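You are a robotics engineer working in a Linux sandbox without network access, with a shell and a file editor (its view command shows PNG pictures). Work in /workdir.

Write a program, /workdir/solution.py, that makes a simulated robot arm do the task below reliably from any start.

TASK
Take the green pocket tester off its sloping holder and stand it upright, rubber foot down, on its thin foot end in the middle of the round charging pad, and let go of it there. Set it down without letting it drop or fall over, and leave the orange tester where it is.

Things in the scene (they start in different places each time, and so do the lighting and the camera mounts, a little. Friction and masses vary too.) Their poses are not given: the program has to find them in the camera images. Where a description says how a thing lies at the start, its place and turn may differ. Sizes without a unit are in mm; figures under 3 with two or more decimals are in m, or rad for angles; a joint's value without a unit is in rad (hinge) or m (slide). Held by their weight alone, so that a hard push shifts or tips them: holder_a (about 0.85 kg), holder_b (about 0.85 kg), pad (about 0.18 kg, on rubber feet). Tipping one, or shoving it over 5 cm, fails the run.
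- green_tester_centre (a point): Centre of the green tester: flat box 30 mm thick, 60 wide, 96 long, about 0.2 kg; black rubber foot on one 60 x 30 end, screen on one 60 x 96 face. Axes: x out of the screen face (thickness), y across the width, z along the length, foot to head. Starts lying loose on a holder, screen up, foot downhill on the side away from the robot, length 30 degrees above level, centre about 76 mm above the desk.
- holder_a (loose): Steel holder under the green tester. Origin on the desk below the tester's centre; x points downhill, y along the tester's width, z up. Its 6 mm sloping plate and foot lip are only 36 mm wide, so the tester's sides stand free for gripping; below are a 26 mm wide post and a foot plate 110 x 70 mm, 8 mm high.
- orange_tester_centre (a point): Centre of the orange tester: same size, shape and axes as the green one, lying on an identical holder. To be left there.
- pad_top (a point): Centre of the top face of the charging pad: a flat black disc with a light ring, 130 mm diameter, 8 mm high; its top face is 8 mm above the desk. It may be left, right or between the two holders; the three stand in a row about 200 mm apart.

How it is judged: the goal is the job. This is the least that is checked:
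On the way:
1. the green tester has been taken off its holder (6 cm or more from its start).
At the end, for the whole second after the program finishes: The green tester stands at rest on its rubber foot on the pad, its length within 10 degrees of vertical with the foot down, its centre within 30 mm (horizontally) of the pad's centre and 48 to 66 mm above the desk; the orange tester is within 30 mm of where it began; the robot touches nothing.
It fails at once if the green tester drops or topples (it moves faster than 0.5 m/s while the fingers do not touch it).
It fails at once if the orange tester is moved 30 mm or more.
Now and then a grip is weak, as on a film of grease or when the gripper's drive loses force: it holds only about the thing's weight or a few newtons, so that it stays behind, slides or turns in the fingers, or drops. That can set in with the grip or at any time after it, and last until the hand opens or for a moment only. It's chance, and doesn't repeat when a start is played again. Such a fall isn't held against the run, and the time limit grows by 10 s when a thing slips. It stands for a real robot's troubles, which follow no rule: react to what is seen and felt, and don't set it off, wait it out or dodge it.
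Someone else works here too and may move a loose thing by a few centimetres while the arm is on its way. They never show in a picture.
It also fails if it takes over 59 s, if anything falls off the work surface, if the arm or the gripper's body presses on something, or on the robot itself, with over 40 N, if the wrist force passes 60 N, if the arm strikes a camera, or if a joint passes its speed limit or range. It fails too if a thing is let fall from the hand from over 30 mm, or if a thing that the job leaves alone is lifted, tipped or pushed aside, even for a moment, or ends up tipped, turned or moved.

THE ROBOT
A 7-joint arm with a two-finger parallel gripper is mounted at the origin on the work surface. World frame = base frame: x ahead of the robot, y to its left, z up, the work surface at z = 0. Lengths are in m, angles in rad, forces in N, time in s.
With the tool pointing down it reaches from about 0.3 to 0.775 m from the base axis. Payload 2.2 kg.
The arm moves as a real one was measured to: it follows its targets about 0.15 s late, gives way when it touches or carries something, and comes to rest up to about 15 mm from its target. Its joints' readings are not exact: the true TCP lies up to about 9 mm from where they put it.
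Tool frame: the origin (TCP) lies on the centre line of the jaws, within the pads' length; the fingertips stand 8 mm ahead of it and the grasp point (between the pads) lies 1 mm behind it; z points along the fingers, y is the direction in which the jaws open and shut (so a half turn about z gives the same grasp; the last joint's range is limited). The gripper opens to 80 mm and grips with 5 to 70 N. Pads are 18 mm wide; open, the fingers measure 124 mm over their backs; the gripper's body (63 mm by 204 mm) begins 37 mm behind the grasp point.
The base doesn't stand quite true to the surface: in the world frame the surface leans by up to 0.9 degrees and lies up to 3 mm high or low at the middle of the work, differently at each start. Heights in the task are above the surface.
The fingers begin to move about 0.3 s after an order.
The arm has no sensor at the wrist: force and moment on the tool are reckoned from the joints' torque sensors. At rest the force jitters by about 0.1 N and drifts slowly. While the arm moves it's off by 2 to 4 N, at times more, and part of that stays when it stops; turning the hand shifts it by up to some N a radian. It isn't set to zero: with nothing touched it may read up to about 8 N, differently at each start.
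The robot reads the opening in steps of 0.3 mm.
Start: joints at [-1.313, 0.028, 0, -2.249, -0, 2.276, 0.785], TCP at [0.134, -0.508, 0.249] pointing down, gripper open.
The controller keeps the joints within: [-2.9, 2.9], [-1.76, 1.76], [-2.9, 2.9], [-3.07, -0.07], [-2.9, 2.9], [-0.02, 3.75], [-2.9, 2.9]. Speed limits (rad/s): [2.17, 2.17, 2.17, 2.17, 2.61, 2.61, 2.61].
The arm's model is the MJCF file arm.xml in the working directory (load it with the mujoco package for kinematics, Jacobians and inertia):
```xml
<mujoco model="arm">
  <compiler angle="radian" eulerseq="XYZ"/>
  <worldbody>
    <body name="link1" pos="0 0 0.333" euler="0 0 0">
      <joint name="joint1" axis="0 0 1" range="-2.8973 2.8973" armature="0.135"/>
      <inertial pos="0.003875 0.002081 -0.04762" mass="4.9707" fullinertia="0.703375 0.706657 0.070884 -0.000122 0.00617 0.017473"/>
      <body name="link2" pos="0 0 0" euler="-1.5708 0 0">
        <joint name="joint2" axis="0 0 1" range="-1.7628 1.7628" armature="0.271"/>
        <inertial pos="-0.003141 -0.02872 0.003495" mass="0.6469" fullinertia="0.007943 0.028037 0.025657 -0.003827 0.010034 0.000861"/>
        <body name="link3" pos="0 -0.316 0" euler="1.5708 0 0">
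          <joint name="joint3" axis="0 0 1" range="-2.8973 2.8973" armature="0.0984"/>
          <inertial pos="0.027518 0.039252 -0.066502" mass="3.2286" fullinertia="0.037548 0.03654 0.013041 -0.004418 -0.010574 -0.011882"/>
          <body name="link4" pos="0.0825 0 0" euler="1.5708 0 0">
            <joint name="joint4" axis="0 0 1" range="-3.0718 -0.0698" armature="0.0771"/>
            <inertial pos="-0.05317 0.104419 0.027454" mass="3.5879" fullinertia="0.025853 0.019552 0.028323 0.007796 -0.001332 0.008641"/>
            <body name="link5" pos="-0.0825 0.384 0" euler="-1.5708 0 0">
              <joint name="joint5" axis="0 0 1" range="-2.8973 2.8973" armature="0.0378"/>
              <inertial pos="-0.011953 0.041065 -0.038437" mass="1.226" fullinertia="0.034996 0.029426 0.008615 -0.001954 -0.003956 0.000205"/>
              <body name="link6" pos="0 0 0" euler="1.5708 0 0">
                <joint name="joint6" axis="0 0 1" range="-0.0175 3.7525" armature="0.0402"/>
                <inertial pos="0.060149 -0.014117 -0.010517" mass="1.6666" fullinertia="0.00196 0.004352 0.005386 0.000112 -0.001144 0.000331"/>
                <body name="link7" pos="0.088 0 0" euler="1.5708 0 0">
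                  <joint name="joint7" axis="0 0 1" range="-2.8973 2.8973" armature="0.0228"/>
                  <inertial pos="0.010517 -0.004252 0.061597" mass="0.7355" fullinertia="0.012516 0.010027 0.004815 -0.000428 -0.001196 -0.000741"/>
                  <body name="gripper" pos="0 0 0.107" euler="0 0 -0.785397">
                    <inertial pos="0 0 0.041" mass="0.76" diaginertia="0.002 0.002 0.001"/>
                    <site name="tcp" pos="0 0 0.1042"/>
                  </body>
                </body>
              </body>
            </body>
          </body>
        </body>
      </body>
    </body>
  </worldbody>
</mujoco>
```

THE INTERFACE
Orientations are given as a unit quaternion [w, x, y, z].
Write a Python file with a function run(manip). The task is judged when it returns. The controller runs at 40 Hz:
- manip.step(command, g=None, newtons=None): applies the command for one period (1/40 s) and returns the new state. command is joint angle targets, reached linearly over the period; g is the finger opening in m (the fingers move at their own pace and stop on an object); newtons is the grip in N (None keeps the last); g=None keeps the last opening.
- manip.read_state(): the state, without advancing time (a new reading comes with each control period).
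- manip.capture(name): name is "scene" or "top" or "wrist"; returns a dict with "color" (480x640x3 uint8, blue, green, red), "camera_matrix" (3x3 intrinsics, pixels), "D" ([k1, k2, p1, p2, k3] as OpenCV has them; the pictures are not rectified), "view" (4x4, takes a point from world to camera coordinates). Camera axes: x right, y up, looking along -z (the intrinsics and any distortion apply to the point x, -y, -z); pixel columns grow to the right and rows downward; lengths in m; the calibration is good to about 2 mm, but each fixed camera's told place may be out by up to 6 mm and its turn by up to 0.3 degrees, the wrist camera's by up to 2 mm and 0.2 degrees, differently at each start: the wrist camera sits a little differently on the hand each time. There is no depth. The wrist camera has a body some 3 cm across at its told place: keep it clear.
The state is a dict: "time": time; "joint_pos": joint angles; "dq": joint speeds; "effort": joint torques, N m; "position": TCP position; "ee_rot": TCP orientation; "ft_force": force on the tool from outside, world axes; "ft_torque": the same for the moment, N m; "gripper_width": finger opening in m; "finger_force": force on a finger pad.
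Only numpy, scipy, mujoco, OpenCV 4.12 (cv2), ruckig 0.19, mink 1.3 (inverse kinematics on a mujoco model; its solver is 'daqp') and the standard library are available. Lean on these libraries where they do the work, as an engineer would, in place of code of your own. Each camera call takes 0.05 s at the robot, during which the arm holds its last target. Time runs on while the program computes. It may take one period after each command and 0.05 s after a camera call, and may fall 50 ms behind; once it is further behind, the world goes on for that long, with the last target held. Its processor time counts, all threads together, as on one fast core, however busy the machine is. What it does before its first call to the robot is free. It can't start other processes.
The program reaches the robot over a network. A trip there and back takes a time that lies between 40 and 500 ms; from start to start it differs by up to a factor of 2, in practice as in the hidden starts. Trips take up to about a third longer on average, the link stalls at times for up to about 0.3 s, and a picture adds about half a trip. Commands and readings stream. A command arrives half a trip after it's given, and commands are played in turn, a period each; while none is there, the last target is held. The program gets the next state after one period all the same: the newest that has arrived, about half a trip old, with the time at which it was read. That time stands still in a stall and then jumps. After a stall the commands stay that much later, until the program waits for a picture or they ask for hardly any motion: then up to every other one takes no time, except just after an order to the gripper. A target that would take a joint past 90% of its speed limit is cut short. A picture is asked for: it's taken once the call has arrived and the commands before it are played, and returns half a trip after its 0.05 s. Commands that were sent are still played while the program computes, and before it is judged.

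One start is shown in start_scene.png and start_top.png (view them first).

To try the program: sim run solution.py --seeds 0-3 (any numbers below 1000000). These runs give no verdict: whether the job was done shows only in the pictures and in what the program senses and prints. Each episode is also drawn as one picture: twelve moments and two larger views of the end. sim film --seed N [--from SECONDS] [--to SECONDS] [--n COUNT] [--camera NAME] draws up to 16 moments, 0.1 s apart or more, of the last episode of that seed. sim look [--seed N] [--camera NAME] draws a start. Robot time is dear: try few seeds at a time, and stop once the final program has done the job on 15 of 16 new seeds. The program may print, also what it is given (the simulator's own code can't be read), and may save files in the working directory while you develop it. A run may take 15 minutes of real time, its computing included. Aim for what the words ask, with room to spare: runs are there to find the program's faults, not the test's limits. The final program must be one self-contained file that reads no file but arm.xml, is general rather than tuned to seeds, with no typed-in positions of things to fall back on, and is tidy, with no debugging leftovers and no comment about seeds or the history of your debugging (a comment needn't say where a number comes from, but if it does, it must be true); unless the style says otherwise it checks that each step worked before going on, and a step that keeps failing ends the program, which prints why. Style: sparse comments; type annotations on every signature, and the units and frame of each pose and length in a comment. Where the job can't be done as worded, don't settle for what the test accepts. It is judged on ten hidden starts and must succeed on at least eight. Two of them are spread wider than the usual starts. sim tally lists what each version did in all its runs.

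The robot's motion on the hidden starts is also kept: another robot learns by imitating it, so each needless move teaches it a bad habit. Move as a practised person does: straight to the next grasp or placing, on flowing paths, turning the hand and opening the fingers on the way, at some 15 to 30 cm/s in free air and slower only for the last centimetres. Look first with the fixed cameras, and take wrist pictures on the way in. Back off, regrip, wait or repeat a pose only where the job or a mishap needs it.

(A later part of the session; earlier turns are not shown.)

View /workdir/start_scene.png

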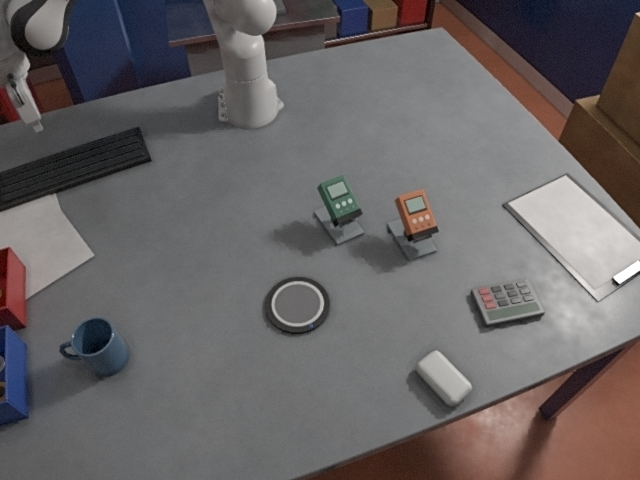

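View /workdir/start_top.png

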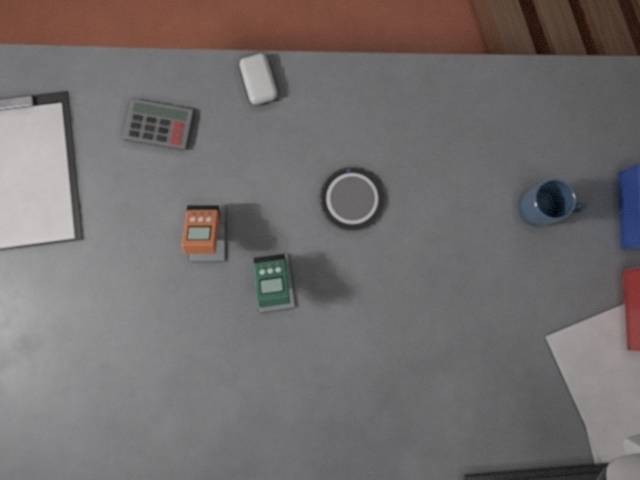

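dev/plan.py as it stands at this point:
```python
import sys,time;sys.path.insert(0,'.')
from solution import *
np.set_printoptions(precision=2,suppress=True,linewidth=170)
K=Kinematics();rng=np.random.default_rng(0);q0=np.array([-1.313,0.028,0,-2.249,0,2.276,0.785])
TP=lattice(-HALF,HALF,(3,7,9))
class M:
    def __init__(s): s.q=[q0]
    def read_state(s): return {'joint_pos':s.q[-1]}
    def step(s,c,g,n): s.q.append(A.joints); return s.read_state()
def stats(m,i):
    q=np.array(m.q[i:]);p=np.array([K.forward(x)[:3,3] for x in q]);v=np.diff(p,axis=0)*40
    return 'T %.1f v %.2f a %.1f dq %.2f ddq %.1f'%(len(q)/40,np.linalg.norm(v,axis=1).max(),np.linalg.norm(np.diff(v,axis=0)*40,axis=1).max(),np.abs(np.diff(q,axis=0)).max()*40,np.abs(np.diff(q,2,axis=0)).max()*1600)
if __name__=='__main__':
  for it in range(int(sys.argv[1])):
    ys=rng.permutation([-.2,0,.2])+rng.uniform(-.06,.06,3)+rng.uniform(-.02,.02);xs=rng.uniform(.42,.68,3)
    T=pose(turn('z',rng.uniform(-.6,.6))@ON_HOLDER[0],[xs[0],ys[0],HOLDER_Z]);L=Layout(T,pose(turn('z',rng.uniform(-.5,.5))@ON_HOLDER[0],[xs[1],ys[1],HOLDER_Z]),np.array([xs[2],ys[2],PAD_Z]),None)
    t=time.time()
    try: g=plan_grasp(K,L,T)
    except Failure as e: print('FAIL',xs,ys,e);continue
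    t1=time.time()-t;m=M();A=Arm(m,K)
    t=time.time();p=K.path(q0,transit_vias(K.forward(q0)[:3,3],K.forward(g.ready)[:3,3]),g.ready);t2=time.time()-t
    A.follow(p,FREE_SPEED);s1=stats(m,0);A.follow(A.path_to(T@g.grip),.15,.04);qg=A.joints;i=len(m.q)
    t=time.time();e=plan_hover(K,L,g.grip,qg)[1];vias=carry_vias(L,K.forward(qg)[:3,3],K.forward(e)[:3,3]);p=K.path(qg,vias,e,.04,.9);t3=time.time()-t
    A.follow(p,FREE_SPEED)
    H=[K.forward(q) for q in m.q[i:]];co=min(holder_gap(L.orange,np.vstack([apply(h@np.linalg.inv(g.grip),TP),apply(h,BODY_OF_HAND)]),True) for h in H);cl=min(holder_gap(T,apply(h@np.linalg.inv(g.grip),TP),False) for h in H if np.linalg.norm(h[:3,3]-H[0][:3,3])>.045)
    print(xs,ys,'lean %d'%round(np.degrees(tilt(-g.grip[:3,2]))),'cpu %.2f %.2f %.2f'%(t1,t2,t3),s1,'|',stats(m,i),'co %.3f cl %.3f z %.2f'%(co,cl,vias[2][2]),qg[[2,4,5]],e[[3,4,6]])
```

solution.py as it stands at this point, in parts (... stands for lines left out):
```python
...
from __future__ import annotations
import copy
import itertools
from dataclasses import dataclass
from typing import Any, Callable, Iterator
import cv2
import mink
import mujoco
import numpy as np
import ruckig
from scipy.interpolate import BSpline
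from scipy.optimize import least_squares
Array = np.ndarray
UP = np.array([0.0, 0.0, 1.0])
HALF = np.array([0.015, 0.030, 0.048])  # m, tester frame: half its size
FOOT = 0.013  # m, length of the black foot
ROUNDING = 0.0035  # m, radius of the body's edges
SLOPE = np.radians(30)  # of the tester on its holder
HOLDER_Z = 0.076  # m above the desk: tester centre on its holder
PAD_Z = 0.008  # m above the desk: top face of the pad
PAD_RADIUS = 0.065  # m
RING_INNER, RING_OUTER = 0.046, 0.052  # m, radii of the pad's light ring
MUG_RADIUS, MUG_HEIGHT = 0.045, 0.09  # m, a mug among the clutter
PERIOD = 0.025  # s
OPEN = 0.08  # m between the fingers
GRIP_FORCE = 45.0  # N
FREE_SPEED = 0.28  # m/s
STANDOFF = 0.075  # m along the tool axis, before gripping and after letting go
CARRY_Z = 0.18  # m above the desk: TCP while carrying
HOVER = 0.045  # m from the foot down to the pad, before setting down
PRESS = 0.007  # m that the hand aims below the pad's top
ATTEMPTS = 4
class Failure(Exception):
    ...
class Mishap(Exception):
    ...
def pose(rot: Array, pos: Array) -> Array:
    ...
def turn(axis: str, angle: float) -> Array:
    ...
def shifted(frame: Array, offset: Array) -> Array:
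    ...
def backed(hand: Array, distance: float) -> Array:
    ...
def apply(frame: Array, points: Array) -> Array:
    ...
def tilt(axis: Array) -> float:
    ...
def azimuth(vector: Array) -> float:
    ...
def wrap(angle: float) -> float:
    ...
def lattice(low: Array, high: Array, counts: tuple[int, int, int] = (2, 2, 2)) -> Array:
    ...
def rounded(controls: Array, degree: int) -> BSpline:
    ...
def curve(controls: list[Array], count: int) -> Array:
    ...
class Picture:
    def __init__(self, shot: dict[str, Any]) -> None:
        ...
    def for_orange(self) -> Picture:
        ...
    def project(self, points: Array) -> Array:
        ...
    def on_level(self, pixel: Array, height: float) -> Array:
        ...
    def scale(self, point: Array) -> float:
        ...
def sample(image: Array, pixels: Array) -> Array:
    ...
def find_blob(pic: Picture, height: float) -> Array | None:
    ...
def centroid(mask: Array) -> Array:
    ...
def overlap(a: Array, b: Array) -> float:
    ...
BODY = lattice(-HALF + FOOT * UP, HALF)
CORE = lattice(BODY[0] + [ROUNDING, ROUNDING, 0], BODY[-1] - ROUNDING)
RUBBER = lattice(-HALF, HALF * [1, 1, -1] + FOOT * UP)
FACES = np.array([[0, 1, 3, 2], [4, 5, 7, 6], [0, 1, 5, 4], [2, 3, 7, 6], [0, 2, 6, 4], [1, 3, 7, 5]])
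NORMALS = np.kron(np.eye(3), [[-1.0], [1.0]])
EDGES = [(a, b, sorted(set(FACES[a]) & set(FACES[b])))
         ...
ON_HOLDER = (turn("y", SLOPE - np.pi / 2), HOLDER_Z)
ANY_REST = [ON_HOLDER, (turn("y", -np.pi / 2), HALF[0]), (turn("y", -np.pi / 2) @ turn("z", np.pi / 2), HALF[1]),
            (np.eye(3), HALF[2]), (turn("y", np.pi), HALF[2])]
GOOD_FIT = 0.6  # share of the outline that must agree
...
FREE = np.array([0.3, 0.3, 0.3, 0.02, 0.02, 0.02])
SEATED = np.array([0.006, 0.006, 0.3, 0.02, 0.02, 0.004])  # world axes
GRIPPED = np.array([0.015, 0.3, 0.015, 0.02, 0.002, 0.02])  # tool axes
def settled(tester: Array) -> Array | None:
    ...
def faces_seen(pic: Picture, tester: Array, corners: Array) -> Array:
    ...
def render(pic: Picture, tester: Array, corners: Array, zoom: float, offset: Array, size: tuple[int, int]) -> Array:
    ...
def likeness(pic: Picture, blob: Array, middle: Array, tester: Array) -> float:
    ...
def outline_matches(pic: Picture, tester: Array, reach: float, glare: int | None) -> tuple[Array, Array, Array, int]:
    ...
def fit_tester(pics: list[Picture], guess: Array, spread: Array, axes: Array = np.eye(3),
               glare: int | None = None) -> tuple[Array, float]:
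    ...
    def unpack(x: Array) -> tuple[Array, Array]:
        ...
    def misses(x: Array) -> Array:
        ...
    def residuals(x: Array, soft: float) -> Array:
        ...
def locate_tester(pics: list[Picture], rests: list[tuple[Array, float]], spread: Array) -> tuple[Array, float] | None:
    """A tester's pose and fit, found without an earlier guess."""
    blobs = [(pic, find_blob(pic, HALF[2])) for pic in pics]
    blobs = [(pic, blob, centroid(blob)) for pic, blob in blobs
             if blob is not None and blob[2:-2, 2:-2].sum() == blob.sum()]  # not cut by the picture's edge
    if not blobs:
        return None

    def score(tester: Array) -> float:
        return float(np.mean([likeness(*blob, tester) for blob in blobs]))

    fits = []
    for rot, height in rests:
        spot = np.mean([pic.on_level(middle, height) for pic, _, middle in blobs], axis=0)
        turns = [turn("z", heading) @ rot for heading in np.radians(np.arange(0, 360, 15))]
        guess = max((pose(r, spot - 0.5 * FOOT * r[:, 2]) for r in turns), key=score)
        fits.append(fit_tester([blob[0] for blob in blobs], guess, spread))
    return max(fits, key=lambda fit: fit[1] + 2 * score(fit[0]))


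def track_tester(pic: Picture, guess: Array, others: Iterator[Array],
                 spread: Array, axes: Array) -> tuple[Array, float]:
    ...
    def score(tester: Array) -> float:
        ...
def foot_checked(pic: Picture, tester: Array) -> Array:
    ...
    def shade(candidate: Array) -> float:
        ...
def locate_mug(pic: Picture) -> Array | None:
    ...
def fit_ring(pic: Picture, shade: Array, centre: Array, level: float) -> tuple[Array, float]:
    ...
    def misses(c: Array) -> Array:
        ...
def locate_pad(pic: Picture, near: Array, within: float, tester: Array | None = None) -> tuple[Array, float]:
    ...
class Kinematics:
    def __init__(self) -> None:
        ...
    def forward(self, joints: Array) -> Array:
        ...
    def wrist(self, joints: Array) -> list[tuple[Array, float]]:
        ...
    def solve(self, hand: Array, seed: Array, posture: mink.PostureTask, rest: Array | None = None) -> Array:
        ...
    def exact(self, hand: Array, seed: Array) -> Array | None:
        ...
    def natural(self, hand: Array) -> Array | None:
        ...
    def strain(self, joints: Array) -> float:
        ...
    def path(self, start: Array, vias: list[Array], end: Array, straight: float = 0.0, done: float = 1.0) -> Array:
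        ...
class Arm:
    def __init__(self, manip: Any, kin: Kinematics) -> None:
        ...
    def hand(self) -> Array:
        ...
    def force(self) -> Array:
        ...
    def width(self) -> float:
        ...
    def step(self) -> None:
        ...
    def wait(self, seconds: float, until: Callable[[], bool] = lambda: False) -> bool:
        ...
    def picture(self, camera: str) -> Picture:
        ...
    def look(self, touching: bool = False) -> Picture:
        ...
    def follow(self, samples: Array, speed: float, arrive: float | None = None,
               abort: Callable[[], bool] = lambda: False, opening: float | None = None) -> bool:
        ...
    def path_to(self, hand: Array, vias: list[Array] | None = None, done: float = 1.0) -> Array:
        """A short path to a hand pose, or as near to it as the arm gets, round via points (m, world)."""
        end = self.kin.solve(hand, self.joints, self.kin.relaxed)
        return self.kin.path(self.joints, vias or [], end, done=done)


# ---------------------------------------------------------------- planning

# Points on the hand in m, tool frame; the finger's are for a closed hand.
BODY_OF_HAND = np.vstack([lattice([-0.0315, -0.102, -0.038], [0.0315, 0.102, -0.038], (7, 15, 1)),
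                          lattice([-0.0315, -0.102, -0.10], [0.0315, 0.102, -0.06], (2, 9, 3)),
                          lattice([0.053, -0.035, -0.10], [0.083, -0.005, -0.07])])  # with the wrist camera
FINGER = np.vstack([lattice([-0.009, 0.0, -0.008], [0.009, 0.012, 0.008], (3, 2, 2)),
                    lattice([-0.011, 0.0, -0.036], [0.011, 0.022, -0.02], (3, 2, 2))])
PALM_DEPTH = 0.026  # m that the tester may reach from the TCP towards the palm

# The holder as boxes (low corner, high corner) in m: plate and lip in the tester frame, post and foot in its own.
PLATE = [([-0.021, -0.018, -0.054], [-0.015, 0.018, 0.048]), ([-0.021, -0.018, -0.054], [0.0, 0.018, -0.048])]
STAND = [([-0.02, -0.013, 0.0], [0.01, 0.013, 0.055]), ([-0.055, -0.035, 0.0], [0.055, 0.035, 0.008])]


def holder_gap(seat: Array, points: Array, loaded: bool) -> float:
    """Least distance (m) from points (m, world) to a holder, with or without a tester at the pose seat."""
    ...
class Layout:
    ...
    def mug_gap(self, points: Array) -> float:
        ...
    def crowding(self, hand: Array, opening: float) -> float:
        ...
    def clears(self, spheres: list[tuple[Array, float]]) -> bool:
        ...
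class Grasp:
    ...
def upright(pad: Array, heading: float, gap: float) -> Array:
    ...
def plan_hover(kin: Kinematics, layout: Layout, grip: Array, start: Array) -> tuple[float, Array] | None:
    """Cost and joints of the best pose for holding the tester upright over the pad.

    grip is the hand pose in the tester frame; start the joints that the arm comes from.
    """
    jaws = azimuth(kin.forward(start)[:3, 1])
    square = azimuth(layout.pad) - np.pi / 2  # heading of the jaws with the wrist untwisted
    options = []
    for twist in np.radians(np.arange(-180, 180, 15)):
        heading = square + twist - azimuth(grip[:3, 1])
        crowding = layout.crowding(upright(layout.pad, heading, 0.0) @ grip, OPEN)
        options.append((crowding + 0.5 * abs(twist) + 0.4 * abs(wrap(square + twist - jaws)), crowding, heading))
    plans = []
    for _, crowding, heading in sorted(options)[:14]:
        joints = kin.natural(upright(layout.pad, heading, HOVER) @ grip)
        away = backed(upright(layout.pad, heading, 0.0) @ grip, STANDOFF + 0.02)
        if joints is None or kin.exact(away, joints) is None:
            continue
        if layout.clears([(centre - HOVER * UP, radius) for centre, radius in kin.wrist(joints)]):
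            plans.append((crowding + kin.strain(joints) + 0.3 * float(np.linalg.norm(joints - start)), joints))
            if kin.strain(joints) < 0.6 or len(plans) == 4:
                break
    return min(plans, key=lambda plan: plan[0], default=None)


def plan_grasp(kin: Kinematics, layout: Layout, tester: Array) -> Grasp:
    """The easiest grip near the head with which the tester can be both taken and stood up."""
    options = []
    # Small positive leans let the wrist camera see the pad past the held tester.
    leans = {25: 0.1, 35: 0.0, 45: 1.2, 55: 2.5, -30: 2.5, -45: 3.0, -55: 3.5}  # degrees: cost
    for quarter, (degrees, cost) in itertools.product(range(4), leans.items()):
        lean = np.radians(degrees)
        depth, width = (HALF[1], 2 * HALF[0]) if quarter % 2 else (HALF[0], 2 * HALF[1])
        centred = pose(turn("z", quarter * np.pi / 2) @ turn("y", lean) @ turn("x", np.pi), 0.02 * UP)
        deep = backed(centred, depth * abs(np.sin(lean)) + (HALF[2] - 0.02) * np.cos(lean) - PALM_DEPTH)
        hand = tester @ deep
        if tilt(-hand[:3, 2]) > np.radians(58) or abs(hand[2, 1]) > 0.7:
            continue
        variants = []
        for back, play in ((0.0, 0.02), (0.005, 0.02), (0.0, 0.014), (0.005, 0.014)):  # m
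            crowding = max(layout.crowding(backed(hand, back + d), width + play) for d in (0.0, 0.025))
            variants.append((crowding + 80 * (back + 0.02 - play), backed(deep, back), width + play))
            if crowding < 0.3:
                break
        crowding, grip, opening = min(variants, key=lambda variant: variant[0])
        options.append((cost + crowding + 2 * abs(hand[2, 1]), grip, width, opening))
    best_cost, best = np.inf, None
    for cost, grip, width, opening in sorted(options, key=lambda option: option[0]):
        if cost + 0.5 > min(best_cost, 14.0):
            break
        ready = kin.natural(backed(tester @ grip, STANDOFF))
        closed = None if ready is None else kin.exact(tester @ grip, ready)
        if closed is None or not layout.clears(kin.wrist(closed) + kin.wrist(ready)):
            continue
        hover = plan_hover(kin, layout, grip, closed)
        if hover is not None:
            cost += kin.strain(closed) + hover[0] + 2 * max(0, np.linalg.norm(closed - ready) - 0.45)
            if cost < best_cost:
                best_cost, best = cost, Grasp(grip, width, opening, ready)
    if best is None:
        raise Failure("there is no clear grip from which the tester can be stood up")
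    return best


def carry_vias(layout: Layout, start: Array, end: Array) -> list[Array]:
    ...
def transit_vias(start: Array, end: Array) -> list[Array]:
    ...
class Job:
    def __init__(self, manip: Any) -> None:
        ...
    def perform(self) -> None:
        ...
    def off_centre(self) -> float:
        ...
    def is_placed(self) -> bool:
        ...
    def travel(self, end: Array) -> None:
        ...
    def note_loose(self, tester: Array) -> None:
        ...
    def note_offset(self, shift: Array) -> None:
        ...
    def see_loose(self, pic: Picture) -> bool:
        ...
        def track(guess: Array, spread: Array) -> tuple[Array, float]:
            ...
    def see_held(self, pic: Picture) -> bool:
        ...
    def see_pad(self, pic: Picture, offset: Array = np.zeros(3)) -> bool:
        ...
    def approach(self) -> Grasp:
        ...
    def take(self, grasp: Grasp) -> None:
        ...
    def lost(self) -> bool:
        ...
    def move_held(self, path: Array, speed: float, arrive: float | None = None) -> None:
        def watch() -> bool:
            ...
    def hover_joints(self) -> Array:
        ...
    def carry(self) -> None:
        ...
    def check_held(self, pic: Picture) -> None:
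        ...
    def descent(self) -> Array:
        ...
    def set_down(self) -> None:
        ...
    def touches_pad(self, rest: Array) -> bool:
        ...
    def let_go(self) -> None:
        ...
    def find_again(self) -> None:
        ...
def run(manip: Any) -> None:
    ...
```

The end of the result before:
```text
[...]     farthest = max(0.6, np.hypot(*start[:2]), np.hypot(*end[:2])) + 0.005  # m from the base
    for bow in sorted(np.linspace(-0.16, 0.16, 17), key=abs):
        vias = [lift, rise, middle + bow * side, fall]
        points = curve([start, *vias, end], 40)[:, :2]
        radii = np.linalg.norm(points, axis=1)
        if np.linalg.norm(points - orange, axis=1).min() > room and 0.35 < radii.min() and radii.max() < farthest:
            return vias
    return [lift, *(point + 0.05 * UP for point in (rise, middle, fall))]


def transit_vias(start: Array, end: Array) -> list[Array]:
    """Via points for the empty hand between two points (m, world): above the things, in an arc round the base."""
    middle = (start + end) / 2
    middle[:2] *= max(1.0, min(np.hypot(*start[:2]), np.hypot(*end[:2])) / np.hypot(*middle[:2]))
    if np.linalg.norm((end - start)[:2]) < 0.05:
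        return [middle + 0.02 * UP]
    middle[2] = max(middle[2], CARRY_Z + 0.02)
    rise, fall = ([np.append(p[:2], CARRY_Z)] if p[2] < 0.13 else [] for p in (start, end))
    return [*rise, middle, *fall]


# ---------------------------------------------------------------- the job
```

```bash
cd /workdir; python - <<'E'
s=open('solution.py').read()
def rep(a,b):
    global s
    assert s.count(a)==1,a
    s=s.replace(a,b)
rep('''    return max(fits, key=lambda fit: fit[1] + 2 * score(fit[0]))
''','''    best = max(fits, key=lambda fit: fit[1] + 2 * score(fit[0]))
    if best[1] < GOOD_FIT and len(blobs) > 1:  # one camera may be looking at something else
        return max(best, *(locate_tester([pic], rests, spread) for pic, _, _ in blobs), key=lambda fit: fit[1])
    return best
''')
rep('''        options.append((cost + crowding + 2 * abs(hand[2, 1]), grip, width, opening))''','''        if crowding < TOO_CROWDED:
            options.append((cost + crowding + 2 * abs(hand[2, 1]), grip, width, opening))''')
rep("min(best_cost, 14.0)","best_cost")
rep('''        options.append((crowding + 0.5 * abs(twist)''','''        if crowding < TOO_CROWDED:
            options.append((crowding + 0.5 * abs(twist)''')
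rep("towards the palm\n","towards the palm\nTOO_CROWDED = 7.0  # crowding cost beyond which a pose is not tried\n")
open('solution.py','w').write(s)
s=open('dev/plan.py').read()
s=s.replace("rng.uniform(-.06,.06,3)+rng.uniform(-.02,.02)","rng.uniform(-.06,.06,3)+rng.uniform(-.12,.12)").replace("rng.uniform(.42,.68,3)","rng.uniform(.35,.72,3)").replace("rng.uniform(-.6,.6)","rng.uniform(-.8,.8)")
s=s.replace("print('FAIL',xs,ys,e)","print('FAIL',xs,ys,np.degrees(azimuth(T[:3,0])).round(),np.hypot(xs,ys))")
open('dev/plan2.py','w').write(s)
E
OMP_NUM_THREADS=1 python dev/plan2.py 300 > /tmp/o.txt; grep FAIL /tmp/o.txt; python - <<'E'
import re,numpy as np,collections
L=[l for l in open('/tmp/o.txt') if 'FAIL' not in l]
print(collections.Counter(re.search(r'lean (\d+)',l)[1] for l in L))
for k in('co','cl'): v=np.array([float(re.search(k+r' (\S+)',l)[1]) for l in L]);print(k,np.sort(v)[:8])
for k in('dq','a','T'): print(k,np.sort([max(map(float,re.findall(' '+k+r' (\S+)',l))) for l in L])[-6:])
print(np.sort([float(re.search(r'cpu (\S+)',l)[1]) for l in L])[-6:])
for l in L:
    if float(re.search(r'co (\S+)',l)[1])<.008 or max(map(float,re.findall(r' a (\S+)',l)))>4: print(l,end='')
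E
```

```text
Counter({'35': 195, '45': 72, '55': 31, '25': 2})
co [0.007 0.015 0.016 0.017 0.017 0.017 0.02  0.022]
cl [0.01  0.012 0.015 0.017 0.018 0.019 0.02  0.021]
dq [1.17 1.17 1.17 1.18 1.18 1.18]
a [2.5 2.5 2.5 2.5 2.5 2.6]
T [4.1 4.1 4.1 4.2 4.3 4.3]
[0.52 0.53 0.55 0.56 0.64 0.73]
[0.64 0.71 0.57] [-0.17 -0.26  0.09] lean 35 cpu 0.06 0.01 0.04 T 2.8 v 0.28 a 1.4 dq 0.60 ddq 2.6 | T 2.4 v 0.25 a 1.3 dq 1.11 ddq 6.9 co 0.007 cl 0.036 z 0.17 [-0.03 -0.05  3.15] [-1.49 -0.    0.79]
```

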